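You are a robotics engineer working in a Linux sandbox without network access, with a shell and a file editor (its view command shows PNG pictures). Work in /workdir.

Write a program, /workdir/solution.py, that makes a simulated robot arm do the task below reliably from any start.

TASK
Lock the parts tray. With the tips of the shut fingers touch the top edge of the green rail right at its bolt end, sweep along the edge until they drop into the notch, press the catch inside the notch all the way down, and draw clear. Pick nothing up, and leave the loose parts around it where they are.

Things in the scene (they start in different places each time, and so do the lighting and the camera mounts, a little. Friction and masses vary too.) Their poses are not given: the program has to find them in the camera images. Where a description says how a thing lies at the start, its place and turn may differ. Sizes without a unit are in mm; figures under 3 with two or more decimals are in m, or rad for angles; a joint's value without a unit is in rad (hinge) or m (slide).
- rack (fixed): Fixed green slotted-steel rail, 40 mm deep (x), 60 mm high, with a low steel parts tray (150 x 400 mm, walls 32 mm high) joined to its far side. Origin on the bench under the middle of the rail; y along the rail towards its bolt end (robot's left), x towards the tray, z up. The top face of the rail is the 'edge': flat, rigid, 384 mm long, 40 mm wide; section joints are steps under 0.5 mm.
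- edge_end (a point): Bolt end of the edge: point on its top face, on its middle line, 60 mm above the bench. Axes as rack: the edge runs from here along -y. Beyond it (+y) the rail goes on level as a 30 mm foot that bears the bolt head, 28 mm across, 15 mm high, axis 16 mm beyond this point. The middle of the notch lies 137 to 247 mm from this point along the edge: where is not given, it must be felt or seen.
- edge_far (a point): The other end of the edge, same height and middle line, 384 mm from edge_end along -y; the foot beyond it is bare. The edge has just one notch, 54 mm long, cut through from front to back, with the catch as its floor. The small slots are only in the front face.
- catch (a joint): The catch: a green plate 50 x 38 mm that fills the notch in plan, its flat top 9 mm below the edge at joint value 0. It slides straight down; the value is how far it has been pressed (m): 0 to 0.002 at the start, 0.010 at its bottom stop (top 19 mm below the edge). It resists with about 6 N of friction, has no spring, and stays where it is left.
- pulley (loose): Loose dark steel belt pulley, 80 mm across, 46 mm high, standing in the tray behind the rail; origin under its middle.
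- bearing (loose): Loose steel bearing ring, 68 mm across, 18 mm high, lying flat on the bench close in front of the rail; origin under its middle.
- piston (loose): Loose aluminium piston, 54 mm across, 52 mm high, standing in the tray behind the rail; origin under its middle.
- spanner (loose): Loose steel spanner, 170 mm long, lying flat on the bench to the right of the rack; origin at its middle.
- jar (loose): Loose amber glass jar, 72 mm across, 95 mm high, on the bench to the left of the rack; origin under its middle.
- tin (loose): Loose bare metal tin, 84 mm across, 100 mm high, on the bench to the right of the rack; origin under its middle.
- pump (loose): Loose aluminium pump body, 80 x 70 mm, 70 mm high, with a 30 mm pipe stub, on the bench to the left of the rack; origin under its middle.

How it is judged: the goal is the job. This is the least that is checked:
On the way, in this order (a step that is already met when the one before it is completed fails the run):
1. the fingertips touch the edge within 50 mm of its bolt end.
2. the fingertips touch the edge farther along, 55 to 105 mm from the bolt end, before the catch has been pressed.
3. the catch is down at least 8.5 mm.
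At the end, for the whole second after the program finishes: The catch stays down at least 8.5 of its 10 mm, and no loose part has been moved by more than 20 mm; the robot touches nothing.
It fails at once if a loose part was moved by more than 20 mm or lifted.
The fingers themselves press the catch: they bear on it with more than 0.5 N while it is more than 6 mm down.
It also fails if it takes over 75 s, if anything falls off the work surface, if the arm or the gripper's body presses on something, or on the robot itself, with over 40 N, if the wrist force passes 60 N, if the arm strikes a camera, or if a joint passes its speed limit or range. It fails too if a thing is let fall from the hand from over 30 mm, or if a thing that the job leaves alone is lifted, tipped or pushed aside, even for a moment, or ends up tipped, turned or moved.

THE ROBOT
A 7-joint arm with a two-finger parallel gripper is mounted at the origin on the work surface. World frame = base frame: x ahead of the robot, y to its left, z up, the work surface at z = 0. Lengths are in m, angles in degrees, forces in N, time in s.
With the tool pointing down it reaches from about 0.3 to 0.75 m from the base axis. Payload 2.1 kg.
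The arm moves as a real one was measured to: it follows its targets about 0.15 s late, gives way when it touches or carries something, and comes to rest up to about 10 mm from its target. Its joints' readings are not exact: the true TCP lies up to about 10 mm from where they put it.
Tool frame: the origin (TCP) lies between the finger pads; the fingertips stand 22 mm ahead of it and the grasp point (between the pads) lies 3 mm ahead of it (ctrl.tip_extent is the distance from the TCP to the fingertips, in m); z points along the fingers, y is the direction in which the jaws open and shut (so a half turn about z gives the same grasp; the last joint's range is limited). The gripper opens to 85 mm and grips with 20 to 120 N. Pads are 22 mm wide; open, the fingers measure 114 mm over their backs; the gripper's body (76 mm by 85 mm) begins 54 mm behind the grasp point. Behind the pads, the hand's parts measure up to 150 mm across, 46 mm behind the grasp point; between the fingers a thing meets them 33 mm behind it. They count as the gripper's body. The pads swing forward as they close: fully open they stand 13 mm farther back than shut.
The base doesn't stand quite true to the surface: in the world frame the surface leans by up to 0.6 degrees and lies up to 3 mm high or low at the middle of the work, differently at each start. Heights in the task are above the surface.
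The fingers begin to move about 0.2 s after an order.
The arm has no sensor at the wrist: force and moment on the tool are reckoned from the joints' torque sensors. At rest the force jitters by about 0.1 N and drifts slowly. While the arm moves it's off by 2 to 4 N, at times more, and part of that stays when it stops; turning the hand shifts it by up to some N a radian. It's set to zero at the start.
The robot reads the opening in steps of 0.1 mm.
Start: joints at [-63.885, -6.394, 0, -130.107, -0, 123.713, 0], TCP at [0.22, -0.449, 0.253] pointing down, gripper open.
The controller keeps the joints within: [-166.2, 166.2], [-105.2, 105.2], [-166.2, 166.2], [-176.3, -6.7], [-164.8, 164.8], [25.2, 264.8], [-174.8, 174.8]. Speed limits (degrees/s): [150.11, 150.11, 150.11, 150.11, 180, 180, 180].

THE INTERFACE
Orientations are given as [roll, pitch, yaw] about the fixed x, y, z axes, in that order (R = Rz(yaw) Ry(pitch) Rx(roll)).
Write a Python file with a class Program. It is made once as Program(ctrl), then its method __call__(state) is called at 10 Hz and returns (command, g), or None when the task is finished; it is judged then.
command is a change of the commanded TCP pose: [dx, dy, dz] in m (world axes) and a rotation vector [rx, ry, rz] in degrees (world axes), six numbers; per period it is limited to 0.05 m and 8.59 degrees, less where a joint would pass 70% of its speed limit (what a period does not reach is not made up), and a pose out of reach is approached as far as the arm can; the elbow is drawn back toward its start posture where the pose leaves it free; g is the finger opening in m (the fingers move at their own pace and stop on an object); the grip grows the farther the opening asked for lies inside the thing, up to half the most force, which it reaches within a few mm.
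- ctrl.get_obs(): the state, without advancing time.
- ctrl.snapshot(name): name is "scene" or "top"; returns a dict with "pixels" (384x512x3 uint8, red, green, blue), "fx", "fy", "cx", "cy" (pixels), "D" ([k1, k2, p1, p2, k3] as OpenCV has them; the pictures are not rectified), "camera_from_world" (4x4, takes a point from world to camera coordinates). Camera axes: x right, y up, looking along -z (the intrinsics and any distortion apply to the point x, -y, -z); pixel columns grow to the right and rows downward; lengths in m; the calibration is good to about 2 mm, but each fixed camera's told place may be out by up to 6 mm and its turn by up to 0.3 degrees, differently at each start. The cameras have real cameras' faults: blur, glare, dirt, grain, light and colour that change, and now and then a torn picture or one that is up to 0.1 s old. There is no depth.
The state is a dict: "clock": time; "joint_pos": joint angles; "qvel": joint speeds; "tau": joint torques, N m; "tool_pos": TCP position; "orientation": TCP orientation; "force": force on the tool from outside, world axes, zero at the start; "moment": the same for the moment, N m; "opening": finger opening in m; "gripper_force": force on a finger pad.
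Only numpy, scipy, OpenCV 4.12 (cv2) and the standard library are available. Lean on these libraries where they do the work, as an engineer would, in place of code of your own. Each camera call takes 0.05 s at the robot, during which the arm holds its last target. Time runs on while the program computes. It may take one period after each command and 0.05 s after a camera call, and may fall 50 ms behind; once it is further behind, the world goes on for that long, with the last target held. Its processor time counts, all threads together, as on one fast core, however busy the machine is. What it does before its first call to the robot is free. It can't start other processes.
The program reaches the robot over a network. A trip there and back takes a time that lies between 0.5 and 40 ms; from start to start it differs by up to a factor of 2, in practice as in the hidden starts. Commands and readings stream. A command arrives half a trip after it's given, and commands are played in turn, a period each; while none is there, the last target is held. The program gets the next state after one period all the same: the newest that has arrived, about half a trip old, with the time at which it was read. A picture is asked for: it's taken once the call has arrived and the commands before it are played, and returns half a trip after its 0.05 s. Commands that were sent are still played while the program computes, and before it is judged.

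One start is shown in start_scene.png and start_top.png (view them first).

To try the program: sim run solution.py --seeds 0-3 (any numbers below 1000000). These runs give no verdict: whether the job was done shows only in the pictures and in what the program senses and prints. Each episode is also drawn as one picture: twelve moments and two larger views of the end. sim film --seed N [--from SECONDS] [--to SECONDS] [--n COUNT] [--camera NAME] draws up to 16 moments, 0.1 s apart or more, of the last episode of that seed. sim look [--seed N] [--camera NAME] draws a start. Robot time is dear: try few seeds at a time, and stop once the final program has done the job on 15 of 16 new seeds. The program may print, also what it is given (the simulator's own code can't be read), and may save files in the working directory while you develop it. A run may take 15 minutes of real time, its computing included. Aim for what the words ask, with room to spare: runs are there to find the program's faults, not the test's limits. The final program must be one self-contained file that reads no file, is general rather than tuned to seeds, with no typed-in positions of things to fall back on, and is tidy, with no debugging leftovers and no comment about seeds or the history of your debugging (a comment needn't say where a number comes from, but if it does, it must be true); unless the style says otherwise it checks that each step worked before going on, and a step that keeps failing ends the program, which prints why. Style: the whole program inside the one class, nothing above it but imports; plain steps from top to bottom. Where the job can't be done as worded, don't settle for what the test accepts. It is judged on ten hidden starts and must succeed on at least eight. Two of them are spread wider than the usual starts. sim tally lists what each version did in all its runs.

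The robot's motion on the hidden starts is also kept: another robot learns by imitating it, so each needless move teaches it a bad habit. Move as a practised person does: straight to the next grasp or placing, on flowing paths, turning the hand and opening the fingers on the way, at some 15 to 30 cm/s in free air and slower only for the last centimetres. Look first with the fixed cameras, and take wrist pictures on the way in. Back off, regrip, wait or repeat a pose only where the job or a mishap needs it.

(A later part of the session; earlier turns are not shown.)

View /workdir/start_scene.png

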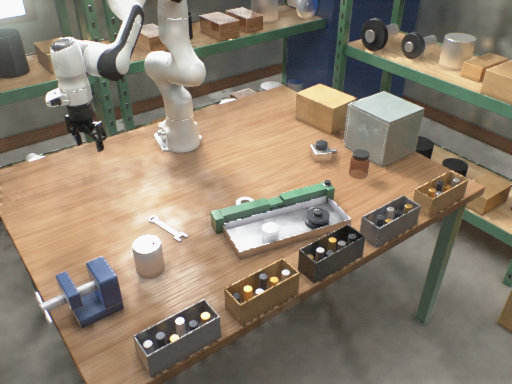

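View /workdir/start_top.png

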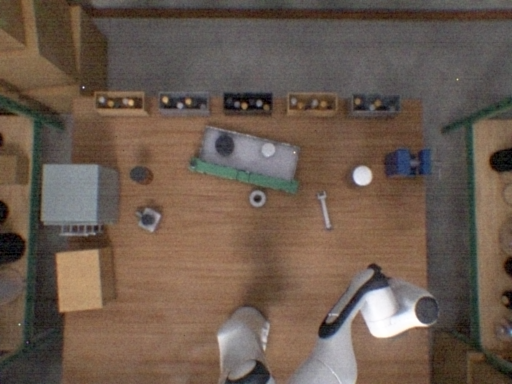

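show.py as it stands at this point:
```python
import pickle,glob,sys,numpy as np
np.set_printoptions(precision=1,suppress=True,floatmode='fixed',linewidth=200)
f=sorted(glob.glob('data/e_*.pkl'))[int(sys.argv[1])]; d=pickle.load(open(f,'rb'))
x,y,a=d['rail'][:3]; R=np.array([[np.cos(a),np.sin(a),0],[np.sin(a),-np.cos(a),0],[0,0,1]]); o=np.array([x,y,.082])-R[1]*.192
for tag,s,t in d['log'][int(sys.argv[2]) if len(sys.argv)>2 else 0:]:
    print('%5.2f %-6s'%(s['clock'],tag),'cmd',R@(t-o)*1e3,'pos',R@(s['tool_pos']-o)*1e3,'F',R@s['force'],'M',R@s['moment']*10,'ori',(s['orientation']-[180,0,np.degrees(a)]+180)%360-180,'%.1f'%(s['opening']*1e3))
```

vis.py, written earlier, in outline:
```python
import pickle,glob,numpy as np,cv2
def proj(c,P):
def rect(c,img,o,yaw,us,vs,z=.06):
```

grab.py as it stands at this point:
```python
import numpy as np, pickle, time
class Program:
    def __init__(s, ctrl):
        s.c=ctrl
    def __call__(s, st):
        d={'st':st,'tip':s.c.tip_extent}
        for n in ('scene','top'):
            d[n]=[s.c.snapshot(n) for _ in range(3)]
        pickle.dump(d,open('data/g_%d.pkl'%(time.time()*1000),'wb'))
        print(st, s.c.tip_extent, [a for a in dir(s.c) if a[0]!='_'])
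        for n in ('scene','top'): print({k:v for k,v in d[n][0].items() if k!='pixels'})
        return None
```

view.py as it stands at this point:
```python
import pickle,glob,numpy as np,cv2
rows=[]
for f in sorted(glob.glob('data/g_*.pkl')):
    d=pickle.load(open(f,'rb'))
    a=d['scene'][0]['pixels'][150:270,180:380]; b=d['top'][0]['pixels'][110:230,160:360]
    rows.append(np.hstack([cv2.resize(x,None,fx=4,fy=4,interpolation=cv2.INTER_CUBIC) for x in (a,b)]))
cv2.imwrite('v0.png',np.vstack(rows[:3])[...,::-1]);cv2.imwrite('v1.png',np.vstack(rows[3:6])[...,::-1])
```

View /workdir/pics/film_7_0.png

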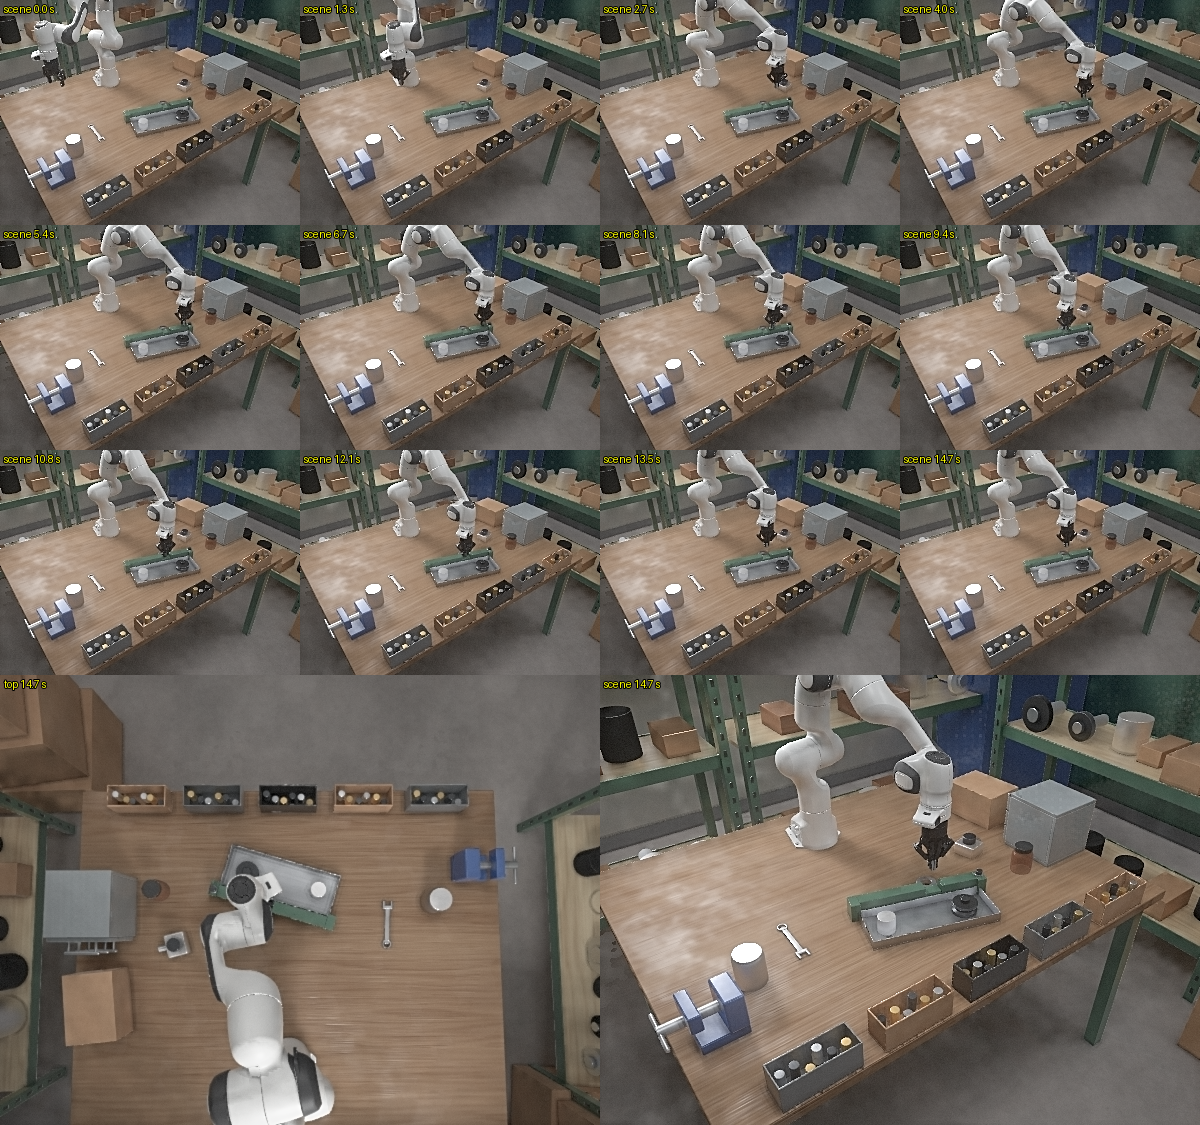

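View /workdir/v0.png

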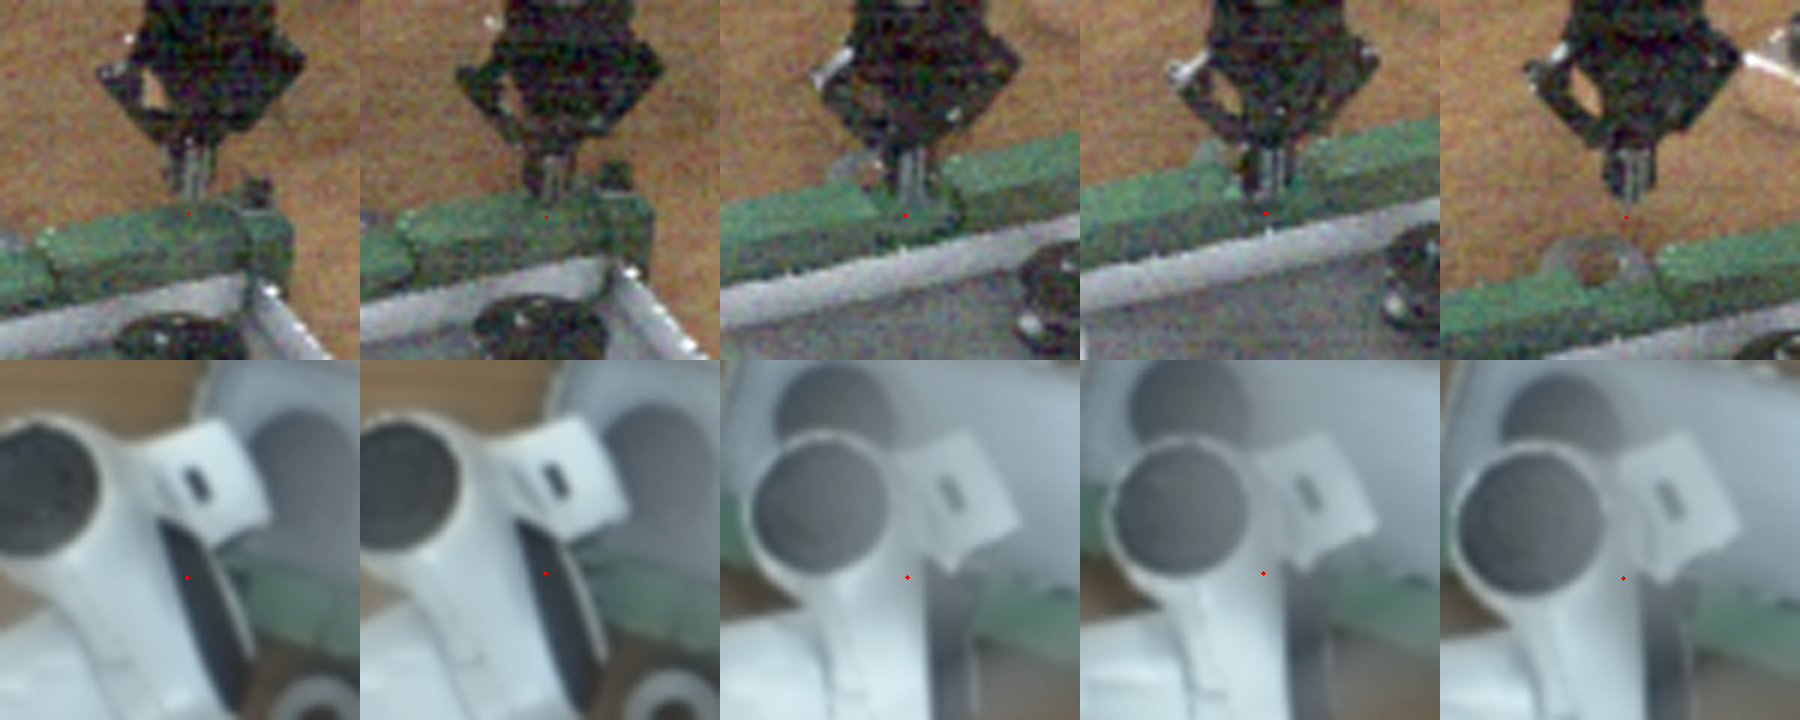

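```bash
cd /workdir; sim film --seed 0 --from 6 --to 8 --n 2 --camera scene; sim film --seed 0 --from 6 --to 8 --n 1 --camera foo; python -c "
import cv2,glob
for f in glob.glob('pics/*'): print(f,cv2.imread(f).shape)"
```

```text
picture: /workdir/pics/part_0_0.png
pics/part_0_0.png (450, 1200, 3)
pics/film_7_0.png (1125, 1200, 3)
refused: cameras: scene, top
```

```bash
cd /workdir; python -c "
import cv2,numpy as np
a=cv2.imread('pics/part_0_0.png')
cv2.imwrite('v0.png',np.hstack([cv2.resize(a[150:240,o+300:o+400],None,fx=8,fy=8,interpolation=cv2.INTER_CUBIC) for o in (0,600)]))"
```

View /workdir/v0.png

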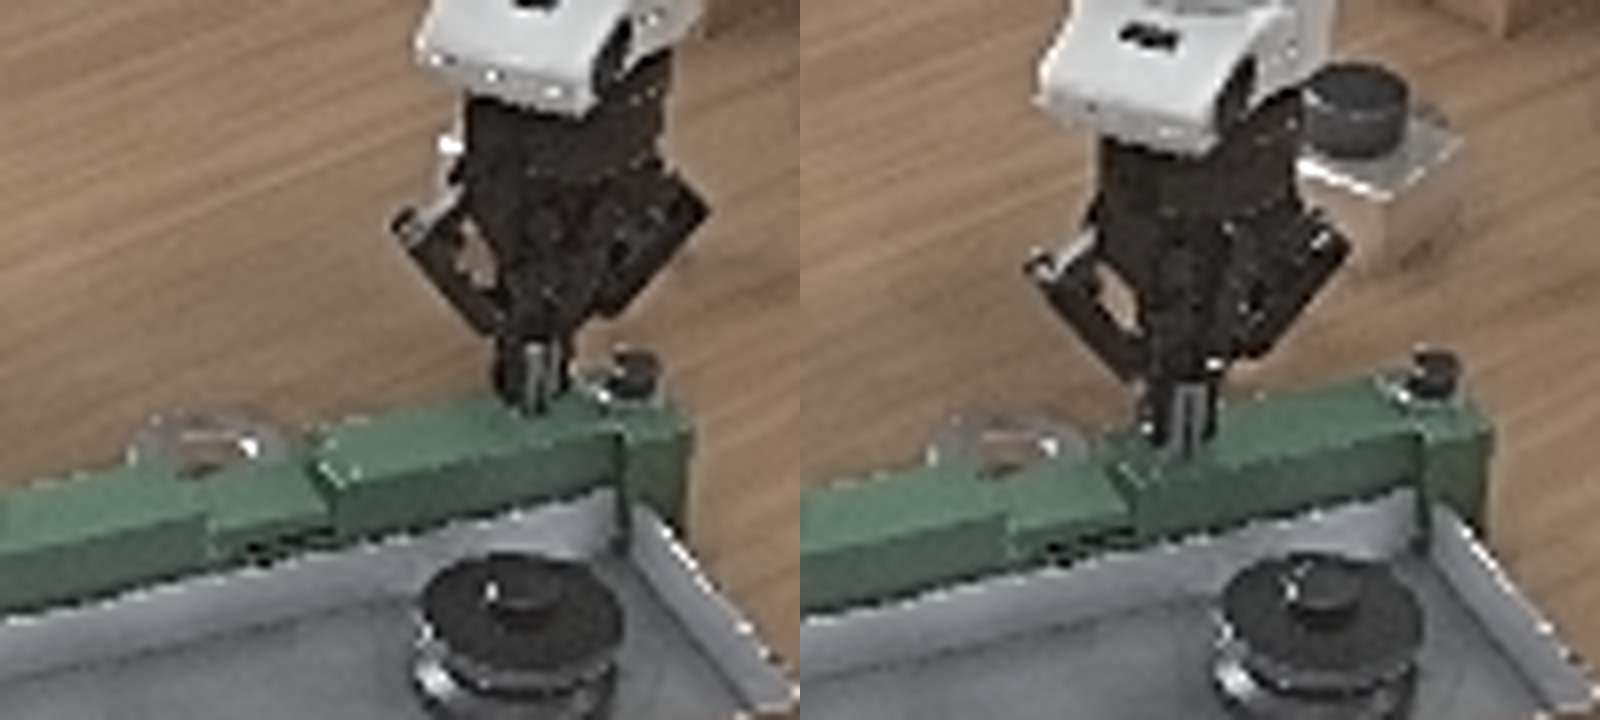

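```bash
cd /workdir; cat > solution.py <<'E'
import cv2
import numpy as np
from scipy.optimize import least_squares
from scipy.special import ndtr


class Program:
    """Locks the parts tray: sees the rail from above, then finds its edge and notch by touch.

    Moves are made in rail coordinates, in m: (across, along, height) of the fingertips from the
    edge's bolt end. 'across' points at the tray, 'along' away from the bolt, 'height' up.
    A step returns None when it worked, else a few words on what went wrong.
    """

    PERIOD = 0.1

    EDGE_LENGTH = 0.384
    EDGE_WIDTH = 0.040
    EDGE_HEIGHT = 0.060
    FOOT_LENGTH = 0.030
    NOTCH_LENGTH = 0.054
    NOTCH_NEAREST, NOTCH_FARTHEST = 0.137, 0.247
    STOP_DEPTH = 0.019          # top of the catch below the edge, when fully pressed
    TIP_HALF = 0.007            # half the thickness of the shut fingertips

    TOUCH_ALONG = 0.024         # as near the end as the fingers safely clear the bolt head
    HEIGHT_DOUBT = 0.020        # the edge is felt for this far above and below its given height
    PLACE_DOUBT = 0.025         # how far arm and camera may disagree along the rail

    AIR_SPEED, TOUCH_SPEED, SWEEP_SPEED, PRESS_SPEED = 0.28, 0.025, 0.06, 0.035
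    TOUCH_FORCE, SWEEP_FORCE, STOP_FORCE, JAM_FORCE = 3.5, 5.5, 13.0, 28.0

    def __init__(self, ctrl):
        self.ctrl = ctrl
        self.steps = self.lock_tray()

    def __call__(self, state):
        self.state = state
        return next(self.steps, None)

    # The job

    def lock_tray(self):
        for _ in range(3):
            problem = self.find_rail()
            if not problem:
                break
        else:
            print(f"Stopped: {problem}.")
            return

        self.target = self.tips()
        self.yaw = self.state["orientation"][2]
        self.touch_along = self.TOUCH_ALONG

        # Should the fingers miss the edge, it is sought to either side of where it was seen.
        for across in (0.0, 0.0, 0.015, -0.015):
            self.across = across
            yield from self.fly_to_bolt_end()
            problem = ((yield from self.touch_edge())
                       or (yield from self.sweep_to_notch())
                       or (yield from self.press_catch()))
            stuck = yield from self.draw_clear()
            if stuck:
                print(f"Stopped: {stuck}.")
                return
            if not problem:
                print(f"Tray locked: the catch is on its stop, {self.depth * 1000:.1f} mm below the edge.")
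                return
            print(f"Try failed: {problem}.")
        print(f"Stopped: every try failed, the last because {problem}.")

    def find_rail(self):
        """Sets the rail coordinates from the top camera."""
        shots = [self.ctrl.snapshot("top") for _ in range(3)]
        picture = np.median([shot["pixels"] for shot in shots], axis=0).astype(np.float32)

        # Map the picture onto a level grid; a little below the edge, as the rail's sides show too.
        cell = 0.004
        grid = np.dstack(np.meshgrid(np.arange(0.22, 0.86, cell), np.arange(-0.6, 0.6, cell)))
        pixels = self.project(shots[0], grid, self.EDGE_HEIGHT - 0.01)
        red, green, blue = cv2.split(cv2.remap(picture, pixels, None, cv2.INTER_LINEAR))
        greenness = green - (red + blue) / 2

        # Rough pose: the best match of a green bar with plain flanks. Yellow things are left out.
        pure = np.clip(np.minimum(greenness, green - red), 0, None)[::2, ::2]
        offsets = np.dstack(np.meshgrid(*[np.arange(-30, 31) * 2 * cell] * 2))
        matches = []
        for yaw in np.radians(np.arange(-60, 61, 5)):
            u, v = self.in_frame(offsets, 0, 0, yaw)
            bar = (abs(u) < self.EDGE_WIDTH / 2) & (abs(v) < self.EDGE_LENGTH / 2 + self.FOOT_LENGTH)
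            flanks = (abs(u) < self.EDGE_WIDTH * 1.5) & (abs(v) < 0.24) & ~bar
            response = cv2.filter2D(pure, -1, bar / bar.sum() - flanks / flanks.sum(),
                                    borderType=cv2.BORDER_CONSTANT)
            _, score, _, (column, row) = cv2.minMaxLoc(response)
            matches.append((score, *grid[2 * row, 2 * column], yaw))
        rough = max(matches)[1:]

        # Exact pose: fit a blurred plan of the rack, whose shade may vary along the rail.
        u, v = self.in_frame(grid, *rough)
        near = (abs(u) < 0.055) & (abs(v) < 0.28)
        points, seen = grid[near], greenness[near]

        def drawing(x, y, yaw, blur):
            def band(w, width):
                return ndtr((w + width / 2) / blur) - ndtr((w - width / 2) / blur)
            u, v = self.in_frame(points, x, y, yaw)
            end = self.EDGE_LENGTH / 2
            rail = (band(u, self.EDGE_WIDTH) * band(v, self.EDGE_LENGTH)
                    + band(u, 0.05) * band(abs(v) - end - self.FOOT_LENGTH / 2, self.FOOT_LENGTH))
            bolt = ndtr((0.014 - np.hypot(u, v - end - 0.016)) / blur)
            tray = band(u - 0.095, 0.15) * band(v, 0.4)
            parts = np.c_[rail, rail * v, rail * v ** 2, bolt, tray, np.ones_like(u)]
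            shades = np.linalg.lstsq(parts, seen, rcond=None)[0]
            return parts @ shades, shades[0]

        fit = least_squares(lambda p: drawing(*p)[0] - seen, [*rough, 0.009],
                            x_scale=[1, 1, 5, 1], ftol=1e-3, max_nfev=15)
        x, y, yaw, blur = fit.x
        if drawing(*fit.x)[1] < 3 * fit.fun.std() or not 0 < blur < 0.02:
            return "the green rail was not found in the top picture"

        self.axes = np.array([[np.cos(yaw), np.sin(yaw), 0], [np.sin(yaw), -np.cos(yaw), 0], [0, 0, 1]])
        self.origin = np.array([x, y, self.EDGE_HEIGHT]) - self.axes[1] * self.EDGE_LENGTH / 2
        self.rail_yaw = np.degrees(yaw)

    def fly_to_bolt_end(self):
        """One arc that ends pointing down over the edge; the jaws shut and line up with the rail."""
        start, start_yaw = self.target, self.yaw
        end = np.array([self.across, self.touch_along, self.HEIGHT_DOUBT])
        corner = np.array([end[0], end[1], start[2]])
        t = np.linspace(0, 1, 200)[:, None]
        arc = ((1 - t) ** 3 * start + 3 * (1 - t) ** 2 * t * (start + corner) / 2
               + 3 * (1 - t) * t ** 2 * corner + t ** 3 * end)
        lengths = np.r_[0, np.cumsum(np.linalg.norm(np.diff(arc, axis=0), axis=1))]

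        gone, speed, forces = 0.0, 0.0, []
        while gone < lengths[-1]:
            braking = np.sqrt(self.TOUCH_SPEED ** 2 + 0.5 * (lengths[-1] - gone)) - 0.01
            speed = min(self.AIR_SPEED, speed + 0.7 * self.PERIOD, max(braking, self.TOUCH_SPEED))
            gone += speed * self.PERIOD
            turned = (1 - np.cos(np.pi * min(1.0, gone / (0.85 * lengths[-1])))) / 2
            point = np.array([np.interp(gone, lengths, coordinate) for coordinate in arc.T])
            yield self.move(point - self.target, start_yaw + turned * (self.rail_yaw - start_yaw) - self.yaw)
            forces.append(self.state["force"][2])
        self.free_force = np.median(forces[-7:])

    def touch_edge(self):
        """Sinks until the edge both stops the tips and pushes back."""
        if self.state["opening"] > 0.003:
            return "the fingers did not shut"
        sink = self.TOUCH_SPEED * self.PERIOD
        while self.tips()[2] > -self.HEIGHT_DOUBT and self.target[2] > -2 * self.HEIGHT_DOUBT:
            before = self.tips()[2]
            yield self.move([*self.steer(self.touch_along), -sink])
            if self.push() > self.TOUCH_FORCE and before - self.tips()[2] < 0.6 * sink:
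                return None
        return "no edge was felt at the bolt end"

    def sweep_to_notch(self):
        """Slides along the edge under a light push until the tips drop."""
        lip_to_middle = self.NOTCH_LENGTH / 2 - self.TIP_HALF
        trail, speed = [self.tips()], 0.0
        while True:
            level = np.median([point[2] for point in trail[-7:]])
            _, along, height = self.tips()
            if height < level - 0.0025:
                break
            if along > self.NOTCH_FARTHEST + self.PLACE_DOUBT:
                return "no notch was felt along the edge"
            if self.target[1] - along > 0.05:
                return "the fingers stuck on the edge"
            rise = np.clip(0.00022 * (self.push() - self.SWEEP_FORCE), -0.0015, 0.0015)
            if height > level + 0.0007:     # lifted off: the force reading is out
                rise = -0.001
            speed = min(self.SWEEP_SPEED, speed + 0.3 * self.PERIOD)
            yield self.move([self.steer(along)[0], speed * self.PERIOD, rise])
            trail.append(self.tips())

        lip = max(point[1] for point in trail if point[2] > level - 0.0007) + speed * self.PERIOD / 2
        self.edge_level = level
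        self.notch = lip + lip_to_middle
        if lip < self.touch_along + 0.02:
            self.touch_along = lip + self.TOUCH_ALONG - self.TIP_HALF
            return "the fingers had landed on the bolt head"
        if self.notch < self.NOTCH_NEAREST - self.PLACE_DOUBT:
            return "the fingers slid off the edge before the notch"

    def press_catch(self):
        """Presses in the middle of the notch until the catch meets its stop."""
        self.depth = self.edge_level - self.tips()[2]
        while self.target[2] > self.edge_level - 0.07:
            to_middle = np.clip(self.notch - self.target[1], -0.004, 0.004)
            yield self.move([0, to_middle, -self.PRESS_SPEED * self.PERIOD])
            before, self.depth = self.depth, self.edge_level - self.tips()[2]
            halted = self.depth - before < 0.0004
            if self.depth > self.STOP_DEPTH + 0.006:
                return "the fingers went down beside the catch"
            if halted and self.push() > self.STOP_FORCE and self.depth > self.STOP_DEPTH - 0.001:
                return None
            if self.push() > self.JAM_FORCE:
                break
        return f"the press ended {self.depth * 1000:.1f} mm below the edge, without reaching the stop"

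    def draw_clear(self):
        """Lifts straight up, well above the rail."""
        shares = np.sin(np.linspace(0, np.pi, 10)[1:-1])
        for rise in (0.07 - self.target[2]) * shares / shares.sum():
            yield self.move([0, 0, rise])
        for _ in range(10):
            if self.tips()[2] > 0.04:
                return None
            yield self.move([0, 0, 0])
        return "the fingers did not come clear of the rail"

    # Helpers

    def tips(self):
        """The measured fingertips in rail coordinates."""
        return self.axes @ (self.state["tool_pos"] - [0, 0, self.ctrl.tip_extent] - self.origin)

    def push(self):
        """The upward force on the fingers, less what was read in free air."""
        return self.state["force"][2] - self.free_force

    def steer(self, along):
        """A small level step that works off the arm's error toward a point on the sweep line."""
        return np.clip(0.18 * ([self.across, along] - self.tips()[:2]), -0.0015, 0.0015)

    def move(self, step, turn=0.0):
        """The command for a step in rail coordinates and a turn in degrees, with the fingers shut."""
        self.target = self.target + step
        self.yaw += turn
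        return np.r_[self.axes.T @ step, 0.0, 0.0, turn], 0.0

    @staticmethod
    def in_frame(points, x, y, yaw):
        """The two coordinates of level points in a frame at (x, y), turned by yaw."""
        offsets = points - [x, y]
        return offsets @ [np.cos(yaw), np.sin(yaw)], offsets @ [-np.sin(yaw), np.cos(yaw)]

    @staticmethod
    def project(shot, grid, height):
        """The pixel of each (x, y) of a level grid at the given height."""
        world = np.insert(grid.reshape(-1, 2), 2, height, axis=1)
        pose = shot["camera_from_world"]
        in_camera = (world @ pose[:3, :3].T + pose[:3, 3]) * [1, -1, -1]
        matrix = np.array([[shot["fx"], 0, shot["cx"]], [0, shot["fy"], shot["cy"]], [0, 0, 1]])
        pixels, _ = cv2.projectPoints(in_camera, np.zeros(3), np.zeros(3), matrix, np.asarray(shot["D"], float))
        return pixels.reshape(grid.shape).astype(np.float32)
E
cat > mkdbg.py <<'E'
import sys
s=open('solution.py').read().replace('class Program:','class Base:')
s+='''
import pickle,time
class Program(Base):
    def __init__(s,c):
        Base.__init__(s,c); s.log=[]
    def __call__(s,st):
        r=Base.__call__(s,st)
        g=s.steps.gi_yieldfrom
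        s.log.append((g.__name__[:6] if g else 'end',st,s.origin+s.axes.T@s.target+[0,0,.022]))
        if r is None:
            c=s.origin+s.axes[1]*.192
            n='data/e_%d.pkl'%(time.time()*1000)
            pickle.dump(dict(log=s.log,rail=(c[0],c[1],np.radians(s.rail_yaw))),open(n,'wb'))
            sw=[l[1] for l in s.log if l[0]=='sweep_']; P=np.array([s.axes@(l['tool_pos']-s.origin-[0,0,.022]) for l in sw])*1e3
            F=np.array([l['force'][2] for l in sw])-s.free_force
            print(n,'rail',c.round(3),round(s.rail_yaw,1),'touch',P[0].round(1),'t',round(sw[0]['clock'],1),'across',P[:,0].min().round(1),P[:,0].max().round(1),'F',F[:-2].min().round(1),F.max().round(1),'notch',round(s.notch*1e3),'pressed at',(s.axes@([l for l in s.log if l[0]=='press_'][-1][1]['tool_pos']-s.origin)*1e3).round(1)[:2])
        return r
'''
for a in sys.argv[1:]:
    o,n=a.split('=>'); assert o in s; s=s.replace(o,n)
open('dbg.py','w').write(s)
E
python mkdbg.py
cat > off.py <<'E'
import solution,pickle,glob,time,numpy as np
for f in sorted(glob.glob('data/g_*.pkl')):
    d=pickle.load(open(f,'rb')); it=iter(d['top'])
    class C: snapshot=staticmethod(lambda n: next(it))
    p=solution.Program(C); t=time.process_time(); r=p.find_rail(); t=time.process_time()-t
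    print(r,(p.origin+p.axes[1]*.192).round(4),np.radians(p.rail_yaw).round(4),round(t,3))
E
OMP_NUM_THREADS=1 python off.py && sim run dbg.py --seeds 1-3
```

```text
None [ 0.487  -0.0274  0.06  ] -0.241 0.22
None [0.5376 0.1421 0.06  ] 0.2687 0.179
None [ 0.5985 -0.1455  0.06  ] 0.0508 0.203
None [0.53   0.0593 0.06  ] -0.2916 0.171
None [0.5074 0.1157 0.06  ] -0.2545 0.173
None [0.5655 0.0509 0.06  ] -0.1311 0.217
seed 1: ran (11.47 s, 0.12 s of it while the program computed)
  peaks (forces smoothed over 0.04 s; joint_speed as a share of its limit): {'wrist_N': 19.76, 'joint_speed': 0.28}
  printed:
    Tray locked: the catch is on its stop, 19.1 mm below the edge.
    data/e_1799220766605.pkl rail [0.538 0.142 0.06 ] 15.4 touch [ 0.8 25.3  4. ] t 5.0 across -3.7 8.1 F 3.7 14.7 notch 219 pressed at [ -7.6 222.1]
seed 2: ran (10.27 s, 0.22 s of it while the program computed)
  peaks (forces smoothed over 0.04 s; joint_speed as a share of its limit): {'wrist_N': 20.73, 'joint_speed': 0.24}
  printed:
    Tray locked: the catch is on its stop, 19.5 mm below the edge.
    data/e_1799220765609.pkl rail [ 0.487 -0.027  0.06 ] -14.1 touch [ 0.2 24.6  4.1] t 4.6 across -1.0 9.1 F 3.5 17.2 notch 175 pressed at [ -6.8 177.2]
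seed 3: ran (10.27 s, 0.12 s of it while the program computed)
  peaks (forces smoothed over 0.04 s; joint_speed as a share of its limit): {'wrist_N': 20.85, 'joint_speed': 0.22}
  printed:
    Tray locked: the catch is on its stop, 19.2 mm below the edge.
    data/e_1799220765297.pkl rail [ 0.598 -0.146  0.06 ] 2.9 touch [ 0.2 25.3  2.4] t 4.3 across 0.2 1.0 F -0.5 14.4 notch 196 pressed at [ -1.9 200.1]
seed 1 drawn, picture: /workdir/pics/film_10_1.png
seed 2 drawn, picture: /workdir/pics/film_10_2.png
seed 3 drawn, picture: /workdir/pics/film_10_3.png
3 run
```

```bash
cd /workdir; python show.py -1 28; python show.py -3 36 | head -32
cat > zoom.py <<'E'
import sys,subprocess,cv2,numpy as np,pickle,glob,re
from vis import proj
cam=pickle.load(open(sorted(glob.glob('data/g_*.pkl'))[0],'rb'))['scene'][0]
rows=[]
txt=open(sys.argv[1]).read()
for seed,f in re.findall(r'seed (\d+): .*?(data/e_\d+.pkl)',txt,re.S):
    L=pickle.load(open(f,'rb'))['log']
    a=[l[1] for l in L if l[0]=='sweep_'][0]; b=[l[1] for l in L if l[0]=='press_'][-1]
    o=subprocess.run(f"sim film --seed {seed} --from {a['clock']+.1} --to {b['clock']+.1} --n 2 --camera scene",shell=True,capture_output=True,text=True).stdout
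    im=cv2.imread(o.split()[-1]); r=[]
    for k,s in enumerate((a,b)):
        x,y=(proj(cam,(s['tool_pos']-[0,0,.022])[None])[0]*600/512).astype(int)
        r.append(cv2.resize(im[y-28:y+28,600*k+x-32:600*k+x+32],None,fx=6,fy=6,interpolation=cv2.INTER_CUBIC))
    r=np.hstack(r); cv2.putText(r,seed,(5,25),0,.8,(0,255,255),2); rows.append(r)
if len(rows)%2: rows.append(rows[0]*0)
cv2.imwrite('v0.png',np.vstack([np.hstack(rows[i:i+2]) for i in range(0,len(rows),2)]))
E
echo "seed 1: data/e_1799220766605.pkl seed 2: data/e_1799220765609.pkl seed 3: data/e_1799220765297.pkl" > r.txt; python zoom.py r.txt
```

View /workdir/v0.png

```text
 3.08 fly_to cmd [-27.4  62.7  95.4] pos [-71.6 108.9 126.8] F [ 1.4 -4.4  0.8] M [1.4 0.5 3.6] ori [ 0.3 -0.3 -0.2] 0.0
 3.17 fly_to cmd [-17.8  49.1  83.0] pos [-57.6  88.8 117.3] F [ 2.7 -3.8  1.8] M [1.1 1.7 3.3] ori [ 0.3 -0.2  0.4] 0.0
 3.27 fly_to cmd [-10.5  38.8  70.0] pos [-44.8  71.0 106.0] F [ 2.9 -4.4  0.9] M [1.3 1.3 3.8] ori [ 0.4 -0.0  0.7] 0.0
 3.38 fly_to cmd [-5.4 31.6 57.0] pos [-34.0  55.6  93.2] F [ 3.2 -5.1  0.8] M [1.8 1.3 4.3] ori [0.5 0.2 0.7] 0.0
 3.48 fly_to cmd [-2.4 27.3 45.1] pos [-25.2  43.8  79.6] F [ 4.3 -5.6  1.5] M [1.8 2.3 4.8] ori [0.6 0.5 0.7] 0.0
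 3.58 fly_to cmd [-0.8 25.1 34.9] pos [-18.5  35.8  65.5] F [ 4.2 -5.4  1.5] M [1.5 2.7 4.9] ori [0.7 0.8 0.6] 0.0
 3.67 fly_to cmd [-0.2 24.2 26.9] pos [-13.8  30.6  51.8] F [ 2.1 -5.1 -0.6] M [1.8 0.5 4.2] ori [0.7 1.0 0.5] 0.0
 3.77 fly_to cmd [-0.0 24.0 21.5] pos [-10.9  27.6  39.7] F [ 2.9 -6.2 -1.7] M [ 2.3 -0.0  5.2] ori [0.7 1.2 0.4] 0.0
 3.88 fly_to cmd [ 0.0 24.0 20.0] pos [-9.2 26.2 30.2] F [ 2.3 -5.0  0.6] M [1.3 1.7 4.3] ori [0.7 1.3 0.4] 0.0
 3.98 touch_ cmd [ 1.5 23.7 17.5] pos [-8.3 25.8 23.7] F [ 2.2 -4.6  0.4] M [1.3 1.5 4.0] ori [0.7 1.3 0.3] 0.0
 4.08 touch_ cmd [ 2.9 23.3 15.0] pos [-7.5 26.0 20.4] F [ 2.4 -6.2 -1.0] M [2.1 0.2 5.5] ori [0.6 1.3 0.3] 0.0
 4.17 touch_ cmd [ 4.0 22.9 12.5] pos [-6.4 26.4 19.5] F [ 2.6 -5.5 -0.2] M [1.8 0.6 4.9] ori [0.4 1.1 0.4] 0.0
 4.28 touch_ cmd [ 4.9 22.4 10.0] pos [-5.2 26.6 18.8] F [ 2.2 -5.1  0.1] M [1.7 0.5 4.6] ori [0.2 1.0 0.4] 0.0
 4.38 touch_ cmd [ 5.7 21.9  7.5] pos [-4.1 26.6 16.9] F [ 1.0 -5.8 -0.7] M [ 2.1 -0.5  4.7] ori [0.0 0.9 0.4] 0.0
 4.47 touch_ cmd [ 6.2 21.5  5.0] pos [-3.0 26.4 14.0] F [ 1.0 -3.6 -0.5] M [ 1.5 -0.2  3.1] ori [-0.1  0.9  0.4] 0.0
 4.58 touch_ cmd [ 6.6 21.1  2.5] pos [-2.0 26.2 10.9] F [ 3.1 -4.5 -0.1] M [1.5 0.7 4.3] ori [-0.2  0.9  0.5] 0.0
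 4.67 touch_ cmd [ 6.8 20.7 -0.0] pos [-1.1 26.0  8.1] F [ 2.0 -4.8  0.9] M [1.4 1.3 4.3] ori [-0.3  0.8  0.5] 0.0
 4.78 touch_ cmd [ 6.8 20.4 -2.5] pos [-0.4 25.8  5.6] F [ 2.7 -5.5  1.7] M [1.5 2.0 5.0] ori [-0.4  0.8  0.5] 0.0
 4.88 touch_ cmd [ 6.8 20.1 -5.0] pos [ 0.3 25.5  4.2] F [ 4.4 -4.9  3.6] M [2.3 5.3 4.0] ori [-0.5  0.7  0.6] 0.0
 4.97 sweep_ cmd [ 6.6 23.1 -3.6] pos [ 0.8 25.3  4.0] F [-4.1 -2.1 12.5] M [ -3.4 -18.2   3.5] ori [-0.7  0.6  0.6] 0.0
 5.08 sweep_ cmd [ 6.5 29.1 -2.1] pos [ 0.7 25.2  3.9] F [-4.7 -2.1 15.2] M [ -3.8 -18.7   3.6] ori [-0.7  0.6  0.6] 0.0
 5.17 sweep_ cmd [ 6.4 35.1 -0.6] pos [ 0.7 25.4  3.9] F [-3.6 -5.2 14.5] M [  3.0 -15.6   4.2] ori [-0.7  0.6  0.3] 0.0
 5.28 sweep_ cmd [ 6.2 41.1  0.8] pos [ 0.7 25.7  4.0] F [-1.8 -9.7 12.1] M [ 14.2 -12.6   4.9] ori [-0.6  0.7 -0.1] -0.0
 5.38 sweep_ cmd [ 6.1 47.1  1.9] pos [ 0.8 26.2  4.0] F [ -2.2 -13.6  11.4] M [ 25.9 -11.9   4.5] ori [-0.2  0.8 -0.3] -0.0
 5.47 sweep_ cmd [ 5.8 53.1  2.2] pos [ 1.9 28.7  4.0] F [ -0.6 -12.0   7.4] M [20.6 -6.8  4.1] ori [ 0.0  0.9 -0.4] -0.0
 5.58 sweep_ cmd [ 5.0 59.1  2.4] pos [ 4.3 36.1  4.0] F [  0.5 -10.8   6.9] M [18.4 -4.1  4.2] ori [-0.0  0.7 -0.5] -0.0
 5.67 sweep_ cmd [ 3.8 65.1  2.4] pos [ 6.6 44.3  4.0] F [  1.2 -11.7   5.9] M [17.5 -3.1  5.6] ori [-0.1  0.7 -0.6] -0.0
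 5.78 sweep_ cmd [ 2.4 71.1  2.4] pos [ 7.8 50.7  4.0] F [  2.0 -10.1   6.3] M [17.3 -1.2  4.1] ori [-0.2  0.7 -0.6] -0.0
 5.88 sweep_ cmd [ 0.9 77.1  2.3] pos [ 8.1 55.9  3.9] F [  2.1 -11.0   5.3] M [17.5 -0.1  4.7] ori [-0.2  0.6 -0.5] -0.0
 5.97 sweep_ cmd [-0.5 83.1  2.1] pos [ 7.9 61.6  3.9] F [  0.9 -11.4   5.4] M [17.1  1.2  4.7] ori [-0.2  0.5 -0.5] -0.0
 6.08 sweep_ cmd [-1.8 89.1  2.1] pos [ 7.1 67.7  3.9] F [  4.5 -10.4   6.1] M [16.4  3.3  5.0] ori [-0.2  0.4 -0.5] -0.0
 6.17 sweep_ cmd [-2.9 95.1  1.9] pos [ 6.1 73.9  3.9] F [  2.6 -10.6   5.0] M [16.5  2.6  4.7] ori [-0.3  0.4 -0.5] -0.0
 6.28 sweep_ cmd [ -3.8 101.1   1.5] pos [ 5.0 80.0  3.9] F [  2.7 -10.9   4.2] M [16.5  2.1  5.0] ori [-0.3  0.3 -0.5] -0.0
 6.38 sweep_ cmd [ -4.4 107.1   1.2] pos [ 3.8 85.9  3.9] F [  2.5 -10.3   4.7] M [16.7  2.4  4.3] ori [-0.4  0.3 -0.5] -0.0
 6.47 sweep_ cmd [ -4.9 113.1   0.9] pos [ 2.7 91.8  3.9] F [  5.5 -10.2   4.6] M [17.4  2.6  4.8] ori [-0.4  0.3 -0.5] -0.0
 6.58 sweep_ cmd [ -5.3 119.1   0.7] pos [ 1.8 97.5  3.8] F [  5.6 -11.8   5.2] M [18.5  2.7  5.9] ori [-0.3  0.3 -0.5] -0.0
 6.67 sweep_ cmd [ -5.5 125.1   0.9] pos [  1.1 103.1   3.8] F [  3.9 -11.9   7.1] M [18.7  3.3  5.4] ori [-0.3  0.3 -0.5] -0.0
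 6.78 sweep_ cmd [ -5.5 131.1   1.1] pos [  0.5 108.8   3.8] F [  3.7 -11.5   6.8] M [18.9  2.6  4.9] ori [-0.3  0.3 -0.5] -0.0
 6.88 sweep_ cmd [ -5.5 137.1   1.1] pos [ -0.0 114.8   3.8] F [  4.2 -11.8   6.0] M [18.8  2.0  5.5] ori [-0.3  0.4 -0.5] -0.0
 6.97 sweep_ cmd [ -5.5 143.1   1.2] pos [ -0.5 121.1   3.8] F [  5.3 -11.4   6.8] M [17.8  2.7  5.6] ori [-0.3  0.4 -0.5] -0.0
 7.08 sweep_ cmd [ -5.3 149.1   1.0] pos [ -0.8 127.8   3.7] F [ 2.6 -9.1  5.1] M [15.9  0.6  3.5] ori [-0.3  0.5 -0.5] 0.0
 7.17 sweep_ cmd [ -5.1 155.1   0.7] pos [ -1.1 134.4   3.6] F [  2.1 -10.3   4.7] M [15.6  0.7  4.6] ori [-0.4  0.5 -0.5] -0.0
 7.28 sweep_ cmd [ -4.9 161.1   0.7] pos [ -1.2 139.8   3.6] F [  2.7 -11.0   6.2] M [18.4  0.8  4.5] ori [-0.3  0.6 -0.5] -0.0
 7.38 sweep_ cmd [ -4.7 167.1   1.1] pos [ -1.2 145.1   3.6] F [  2.8 -10.1   7.7] M [18.6  1.6  3.6] ori [-0.3  0.6 -0.5] -0.0
 7.47 sweep_ cmd [ -4.5 173.1   1.0] pos [ -1.2 150.7   3.6] F [  1.3 -11.9   5.5] M [19.4 -0.7  4.7] ori [-0.3  0.6 -0.5] -0.0
 7.58 sweep_ cmd [ -4.3 179.1   1.2] pos [ -1.1 157.0   3.6] F [  2.3 -11.5   7.1] M [18.5  0.8  4.7] ori [-0.3  0.6 -0.5] -0.0
 7.67 sweep_ cmd [ -4.1 185.1   1.2] pos [ -0.9 163.4   3.6] F [  3.7 -10.7   6.2] M [18.6  0.5  4.7] ori [-0.3  0.6 -0.5] -0.0
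 7.78 sweep_ cmd [ -4.0 191.1   1.5] pos [ -0.8 169.6   3.6] F [  3.6 -11.1   7.5] M [18.0  1.5  4.9] ori [-0.3  0.6 -0.5] -0.0
 7.88 sweep_ cmd [ -3.9 197.1   1.4] pos [ -0.6 175.6   3.6] F [  3.6 -10.6   5.6] M [18.2  0.2  4.6] ori [-0.3  0.7 -0.5] -0.0
 7.97 sweep_ cmd [ -3.8 203.1   1.6] pos [ -0.6 181.8   3.6] F [ 4.3 -9.4  6.7] M [17.1  1.5  3.9] ori [-0.3  0.7 -0.5] -0.0
 8.07 sweep_ cmd [ -3.7 209.1   1.6] pos [ -0.6 188.4   3.6] F [  3.3 -11.7   6.1] M [15.2  1.8  6.2] ori [-0.3  0.7 -0.5] 0.0
 8.18 sweep_ cmd [ -3.5 215.1   0.6] pos [ -0.9 196.0   3.4] F [ 4.7 -5.9  1.7] M [1.8 2.2 5.0] ori [-0.4  0.7 -0.5] 0.0
 8.28 sweep_ cmd [ -2.8 221.1  -0.7] pos [ -3.7 206.6   1.6] F [ 1.5 -3.7  0.3] M [1.1 0.4 3.6] ori [-0.6  1.0 -0.7] 0.0
 8.38 press_ cmd [ -2.8 219.0  -4.2] pos [ -5.6 215.6   0.4] F [ 2.2 -4.1  0.9] M [0.9 1.3 4.2] ori [-0.6  1.1 -0.7] 0.0
 8.47 press_ cmd [ -2.8 219.0  -7.7] pos [ -5.9 221.1   0.4] F [ 2.6 -5.2  0.3] M [1.4 0.9 5.2] ori [-0.7  1.1 -0.7] 0.0
 8.57 press_ cmd [ -2.8 219.0 -11.2] pos [ -6.2 222.7  -0.2] F [ 2.5 -5.0  0.4] M [1.7 0.8 4.5] ori [-0.7  1.1 -0.7] 0.0
 8.68 press_ cmd [ -2.8 219.0 -14.7] pos [ -7.0 222.4  -2.6] F [ 2.1 -4.4  1.0] M [1.4 1.2 3.9] ori [-0.7  1.1 -0.6] 0.0
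 8.78 press_ cmd [ -2.8 219.0 -18.2] pos [ -7.5 222.3  -6.4] F [ 3.3 -5.6  0.4] M [1.8 1.1 5.3] ori [-0.6  1.1 -0.6] 0.0
 8.88 press_ cmd [ -2.8 219.0 -21.7] pos [ -7.5 222.2  -8.4] F [ 0.4 -4.9  7.4] M [ 0.8 -3.1  4.6] ori [-0.6  1.1 -0.6] 0.0
 8.97 press_ cmd [ -2.8 219.0 -25.2] pos [ -7.6 222.2  -9.0] F [ 0.4 -5.4  7.2] M [ 0.8 -3.5  5.0] ori [-0.6  1.1 -0.6] 0.0
 9.07 press_ cmd [ -2.8 219.0 -28.7] pos [ -7.6 222.2 -10.9] F [ 1.3 -3.5  7.1] M [ 0.4 -3.2  3.8] ori [-0.6  1.1 -0.6] 0.0
 9.18 press_ cmd [ -2.8 219.0 -32.2] pos [ -7.6 222.1 -14.0] F [ 1.4 -2.8  8.3] M [-0.4 -2.6  3.3] ori [-0.6  1.0 -0.6] 0.0
 9.28 press_ cmd [ -2.8 219.0 -35.7] pos [ -7.6 222.1 -15.6] F [-3.8 -4.0 21.9] M [ -3.1 -17.0   4.8] ori [-0.6  1.0 -0.6] 0.0
 9.38 draw_c cmd [ -2.8 219.0 -29.3] pos [ -7.7 222.1 -15.6] F [-2.9 -4.5 19.0] M [  0.4 -14.8   4.8] ori [-0.6  1.0 -0.6] 0.0
 9.47 draw_c cmd [ -2.8 219.0 -17.3] pos [ -7.7 222.1 -15.6] F [-2.1 -4.3 18.9] M [  0.4 -13.6   4.6] ori [-0.6  1.0 -0.6] 0.0
 9.57 draw_c cmd [ -2.8 219.0  -1.2] pos [ -7.6 222.1 -15.5] F [-1.5 -4.3 16.0] M [ -0.9 -11.6   4.8] ori [-0.6  1.0 -0.6] 0.0
 9.68 draw_c cmd [ -2.8 219.0  17.2] pos [ -7.4 222.1 -15.1] F [ 0.1 -4.8  4.7] M [ 0.8 -7.1  4.8] ori [-0.6  1.0 -0.6] 0.0
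 9.78 draw_c cmd [ -2.8 219.0  35.5] pos [ -4.7 222.3 -12.5] F [-0.6 -4.9 -1.0] M [ 1.7 -0.4  3.9] ori [-0.6  0.6 -0.6] 0.0
 9.88 draw_c cmd [ -2.8 219.0  51.7] pos [  2.2 222.8  -1.3] F [ 1.3 -5.4 -3.2] M [ 2.4 -1.3  4.5] ori [-0.7 -0.5 -0.6] 0.0
 9.97 draw_c cmd [ -2.8 219.0  63.6] pos [  6.1 223.2  17.7] F [ 2.1 -4.4 -1.9] M [ 1.9 -0.9  3.7] ori [-0.8 -1.0 -0.6] 0.0
10.07 draw_c cmd [ -2.8 219.0  70.0] pos [  6.5 223.6  39.2] F [ 3.8 -3.6  0.4] M [1.3 0.3 3.8] ori [-0.8 -1.2 -0.6] 0.0
10.18 end    cmd [ -2.8 219.0  70.0] pos [  4.8 223.7  57.1] F [ 4.9 -3.8  0.3] M [1.5 0.0 4.4] ori [-0.9 -1.3 -0.6] 0.0
 3.88 touch_ cmd [ 6.8 24.0  2.5] pos [-2.5 25.1 10.9] F [-2.4 -0.0 -2.1] M [ 0.2 -2.4 -0.2] ori [0.3 0.9 0.4] 0.0
 3.98 touch_ cmd [ 7.1 23.8 -0.0] pos [-1.6 25.2  8.2] F [-1.4 -1.4 -1.5] M [ 1.2 -1.6  0.4] ori [0.2 0.9 0.4] 0.0
 4.08 touch_ cmd [ 7.3 23.6 -2.5] pos [-0.9 25.2  5.6] F [-2.6 -0.0 -0.2] M [ 0.2 -1.8 -0.1] ori [0.1 0.9 0.5] 0.0
 4.17 touch_ cmd [ 7.3 23.4 -5.0] pos [-0.5 25.3  3.2] F [-1.3  0.0 -0.4] M [ 0.1 -1.1 -0.1] ori [-0.0  0.9  0.5] 0.0
 4.28 sweep_ cmd [ 7.3 26.4 -5.0] pos [ 0.2 25.3  2.4] F [-3.3  0.1  3.8] M [ 0.0 -7.1 -0.1] ori [-0.1  0.8  0.5] 0.0
 4.38 sweep_ cmd [ 7.3 32.4 -3.5] pos [ 0.2 25.3  2.3] F [-8.6 -0.1 12.2] M [  2.0 -19.5  -0.4] ori [-0.3  0.8  0.6] 0.0
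 4.47 sweep_ cmd [ 7.2 38.4 -2.0] pos [ 0.3 25.4  2.3] F [-9.9 -2.5 12.9] M [  8.3 -22.4  -0.3] ori [-0.3  0.8  0.5] 0.0
 4.58 sweep_ cmd [ 7.2 44.4 -0.5] pos [ 0.3 25.7  2.3] F [-9.9 -5.9 11.2] M [ 18.2 -22.0  -0.4] ori [-0.1  0.8  0.1] -0.0
 4.67 sweep_ cmd [ 7.1 50.4  0.0] pos [ 0.4 26.4  2.4] F [-6.9 -8.1  6.5] M [ 21.0 -13.0  -0.2] ori [ 0.2  0.9 -0.2] -0.0
 4.78 sweep_ cmd [ 6.9 56.4 -1.1] pos [ 0.9 35.6  2.6] F [-2.4 -2.2 -1.5] M [ 4.7 -2.8  0.1] ori [-0.1  0.8 -0.5] -0.0
 4.88 sweep_ cmd [ 6.8 62.4 -2.5] pos [ 1.0 49.2  2.6] F [-1.5 -0.3 -2.0] M [ 1.3 -2.1  0.1] ori [-0.6  0.8 -0.7] -0.0
 4.97 sweep_ cmd [ 6.6 68.4 -3.7] pos [ 0.8 57.0  2.6] F [-3.1 -1.6 -1.6] M [ 5.0 -3.4 -0.1] ori [-0.7  0.8 -0.7] -0.0
 5.08 sweep_ cmd [ 6.5 74.4 -4.5] pos [ 0.8 59.7  2.5] F [ 0.3 -2.5  0.2] M [ 8.3 -1.2 -0.1] ori [-0.7  0.8 -0.6] -0.0
 5.17 sweep_ cmd [ 6.4 80.4 -5.5] pos [ 0.8 62.3  2.5] F [-0.6 -4.5 -0.4] M [11.7 -2.4  0.2] ori [-0.5  0.7 -0.5] -0.0
 5.28 sweep_ cmd [ 6.2 86.4 -6.0] pos [ 0.8 66.6  2.4] F [-2.2 -6.0  1.4] M [14.0 -3.3  0.4] ori [-0.5  0.7 -0.5] -0.0
 5.38 sweep_ cmd [ 6.0 92.4 -6.3] pos [ 0.9 71.7  2.4] F [-1.5 -5.0  2.9] M [14.9 -2.5 -0.2] ori [-0.4  0.7 -0.5] -0.0
 5.47 sweep_ cmd [ 5.9 98.4 -6.2] pos [ 1.0 76.9  2.4] F [-0.8 -5.5  4.2] M [16.0 -1.6 -0.1] ori [-0.4  0.6 -0.5] -0.0
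 5.58 sweep_ cmd [  5.7 104.4  -6.1] pos [ 1.0 82.3  2.4] F [-0.4 -6.6  4.3] M [17.0 -1.3  0.3] ori [-0.3  0.6 -0.5] -0.0
 5.67 sweep_ cmd [  5.5 110.4  -5.9] pos [ 1.0 88.2  2.4] F [-0.4 -5.6  4.9] M [16.1 -1.1  0.0] ori [-0.3  0.6 -0.5] -0.0
 5.78 sweep_ cmd [  5.3 116.4  -5.9] pos [ 1.0 94.3  2.4] F [-0.1 -5.2  4.2] M [15.7 -1.1 -0.0] ori [-0.3  0.5 -0.5] -0.0
 5.88 sweep_ cmd [  5.2 122.4  -6.4] pos [  0.9 100.6   2.3] F [-1.3 -5.5  1.8] M [15.8 -2.5 -0.1] ori [-0.3  0.5 -0.5] -0.0
 5.97 sweep_ cmd [  5.0 128.4  -6.6] pos [  0.8 106.9   2.3] F [-0.8 -5.2  2.9] M [14.6 -1.6 -0.0] ori [-0.3  0.5 -0.5] 0.0
 6.08 sweep_ cmd [  4.9 134.4  -6.5] pos [  0.7 113.1   2.2] F [-0.7 -6.7  4.2] M [16.3 -1.5  0.6] ori [-0.3  0.4 -0.5] 0.0
 6.17 sweep_ cmd [  4.8 140.4  -6.2] pos [  0.7 118.4   2.1] F [-1.2 -7.7  5.6] M [19.5 -1.7  0.6] ori [-0.3  0.4 -0.5] -0.0
 6.28 sweep_ cmd [  4.6 146.4  -6.0] pos [  0.8 123.5   2.1] F [-0.9 -5.6  4.7] M [15.9 -1.5  0.0] ori [-0.2  0.3 -0.5] -0.0
 6.38 sweep_ cmd [  4.5 152.4  -6.1] pos [  0.8 129.6   2.1] F [-1.1 -6.8  3.2] M [16.6 -2.1  0.5] ori [-0.3  0.3 -0.5] -0.0
 6.47 sweep_ cmd [  4.3 158.4  -6.0] pos [  0.8 136.2   2.1] F [-1.6 -5.6  4.4] M [15.7 -1.9  0.1] ori [-0.3  0.2 -0.5] -0.0
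 6.58 sweep_ cmd [  4.2 164.4  -5.8] pos [  0.8 142.4   2.1] F [-1.4 -6.7  5.1] M [16.7 -1.8  0.6] ori [-0.3  0.1 -0.5] -0.0
 6.67 sweep_ cmd [  4.0 170.4  -5.4] pos [  0.9 148.1   2.1] F [-1.8 -5.9  5.5] M [16.0 -1.8  0.1] ori [-0.3  0.1 -0.5] -0.0
 6.78 sweep_ cmd [  3.9 176.4  -5.3] pos [  1.0 154.1   2.1] F [-1.7 -4.9  4.4] M [14.8 -2.0 -0.2] ori [-0.3 -0.0 -0.5] -0.0
 6.88 sweep_ cmd [  3.7 182.4  -5.5] pos [  1.0 160.5   2.1] F [-1.8 -5.1  3.0] M [14.4 -2.5  0.0] ori [-0.4 -0.1 -0.5] -0.0
 6.97 sweep_ cmd [  3.5 188.4  -5.5] pos [  1.0 167.0   2.1] F [-2.2 -4.4  4.0] M [13.9 -2.6 -0.1] ori [-0.4 -0.2 -0.5] -0.0
```

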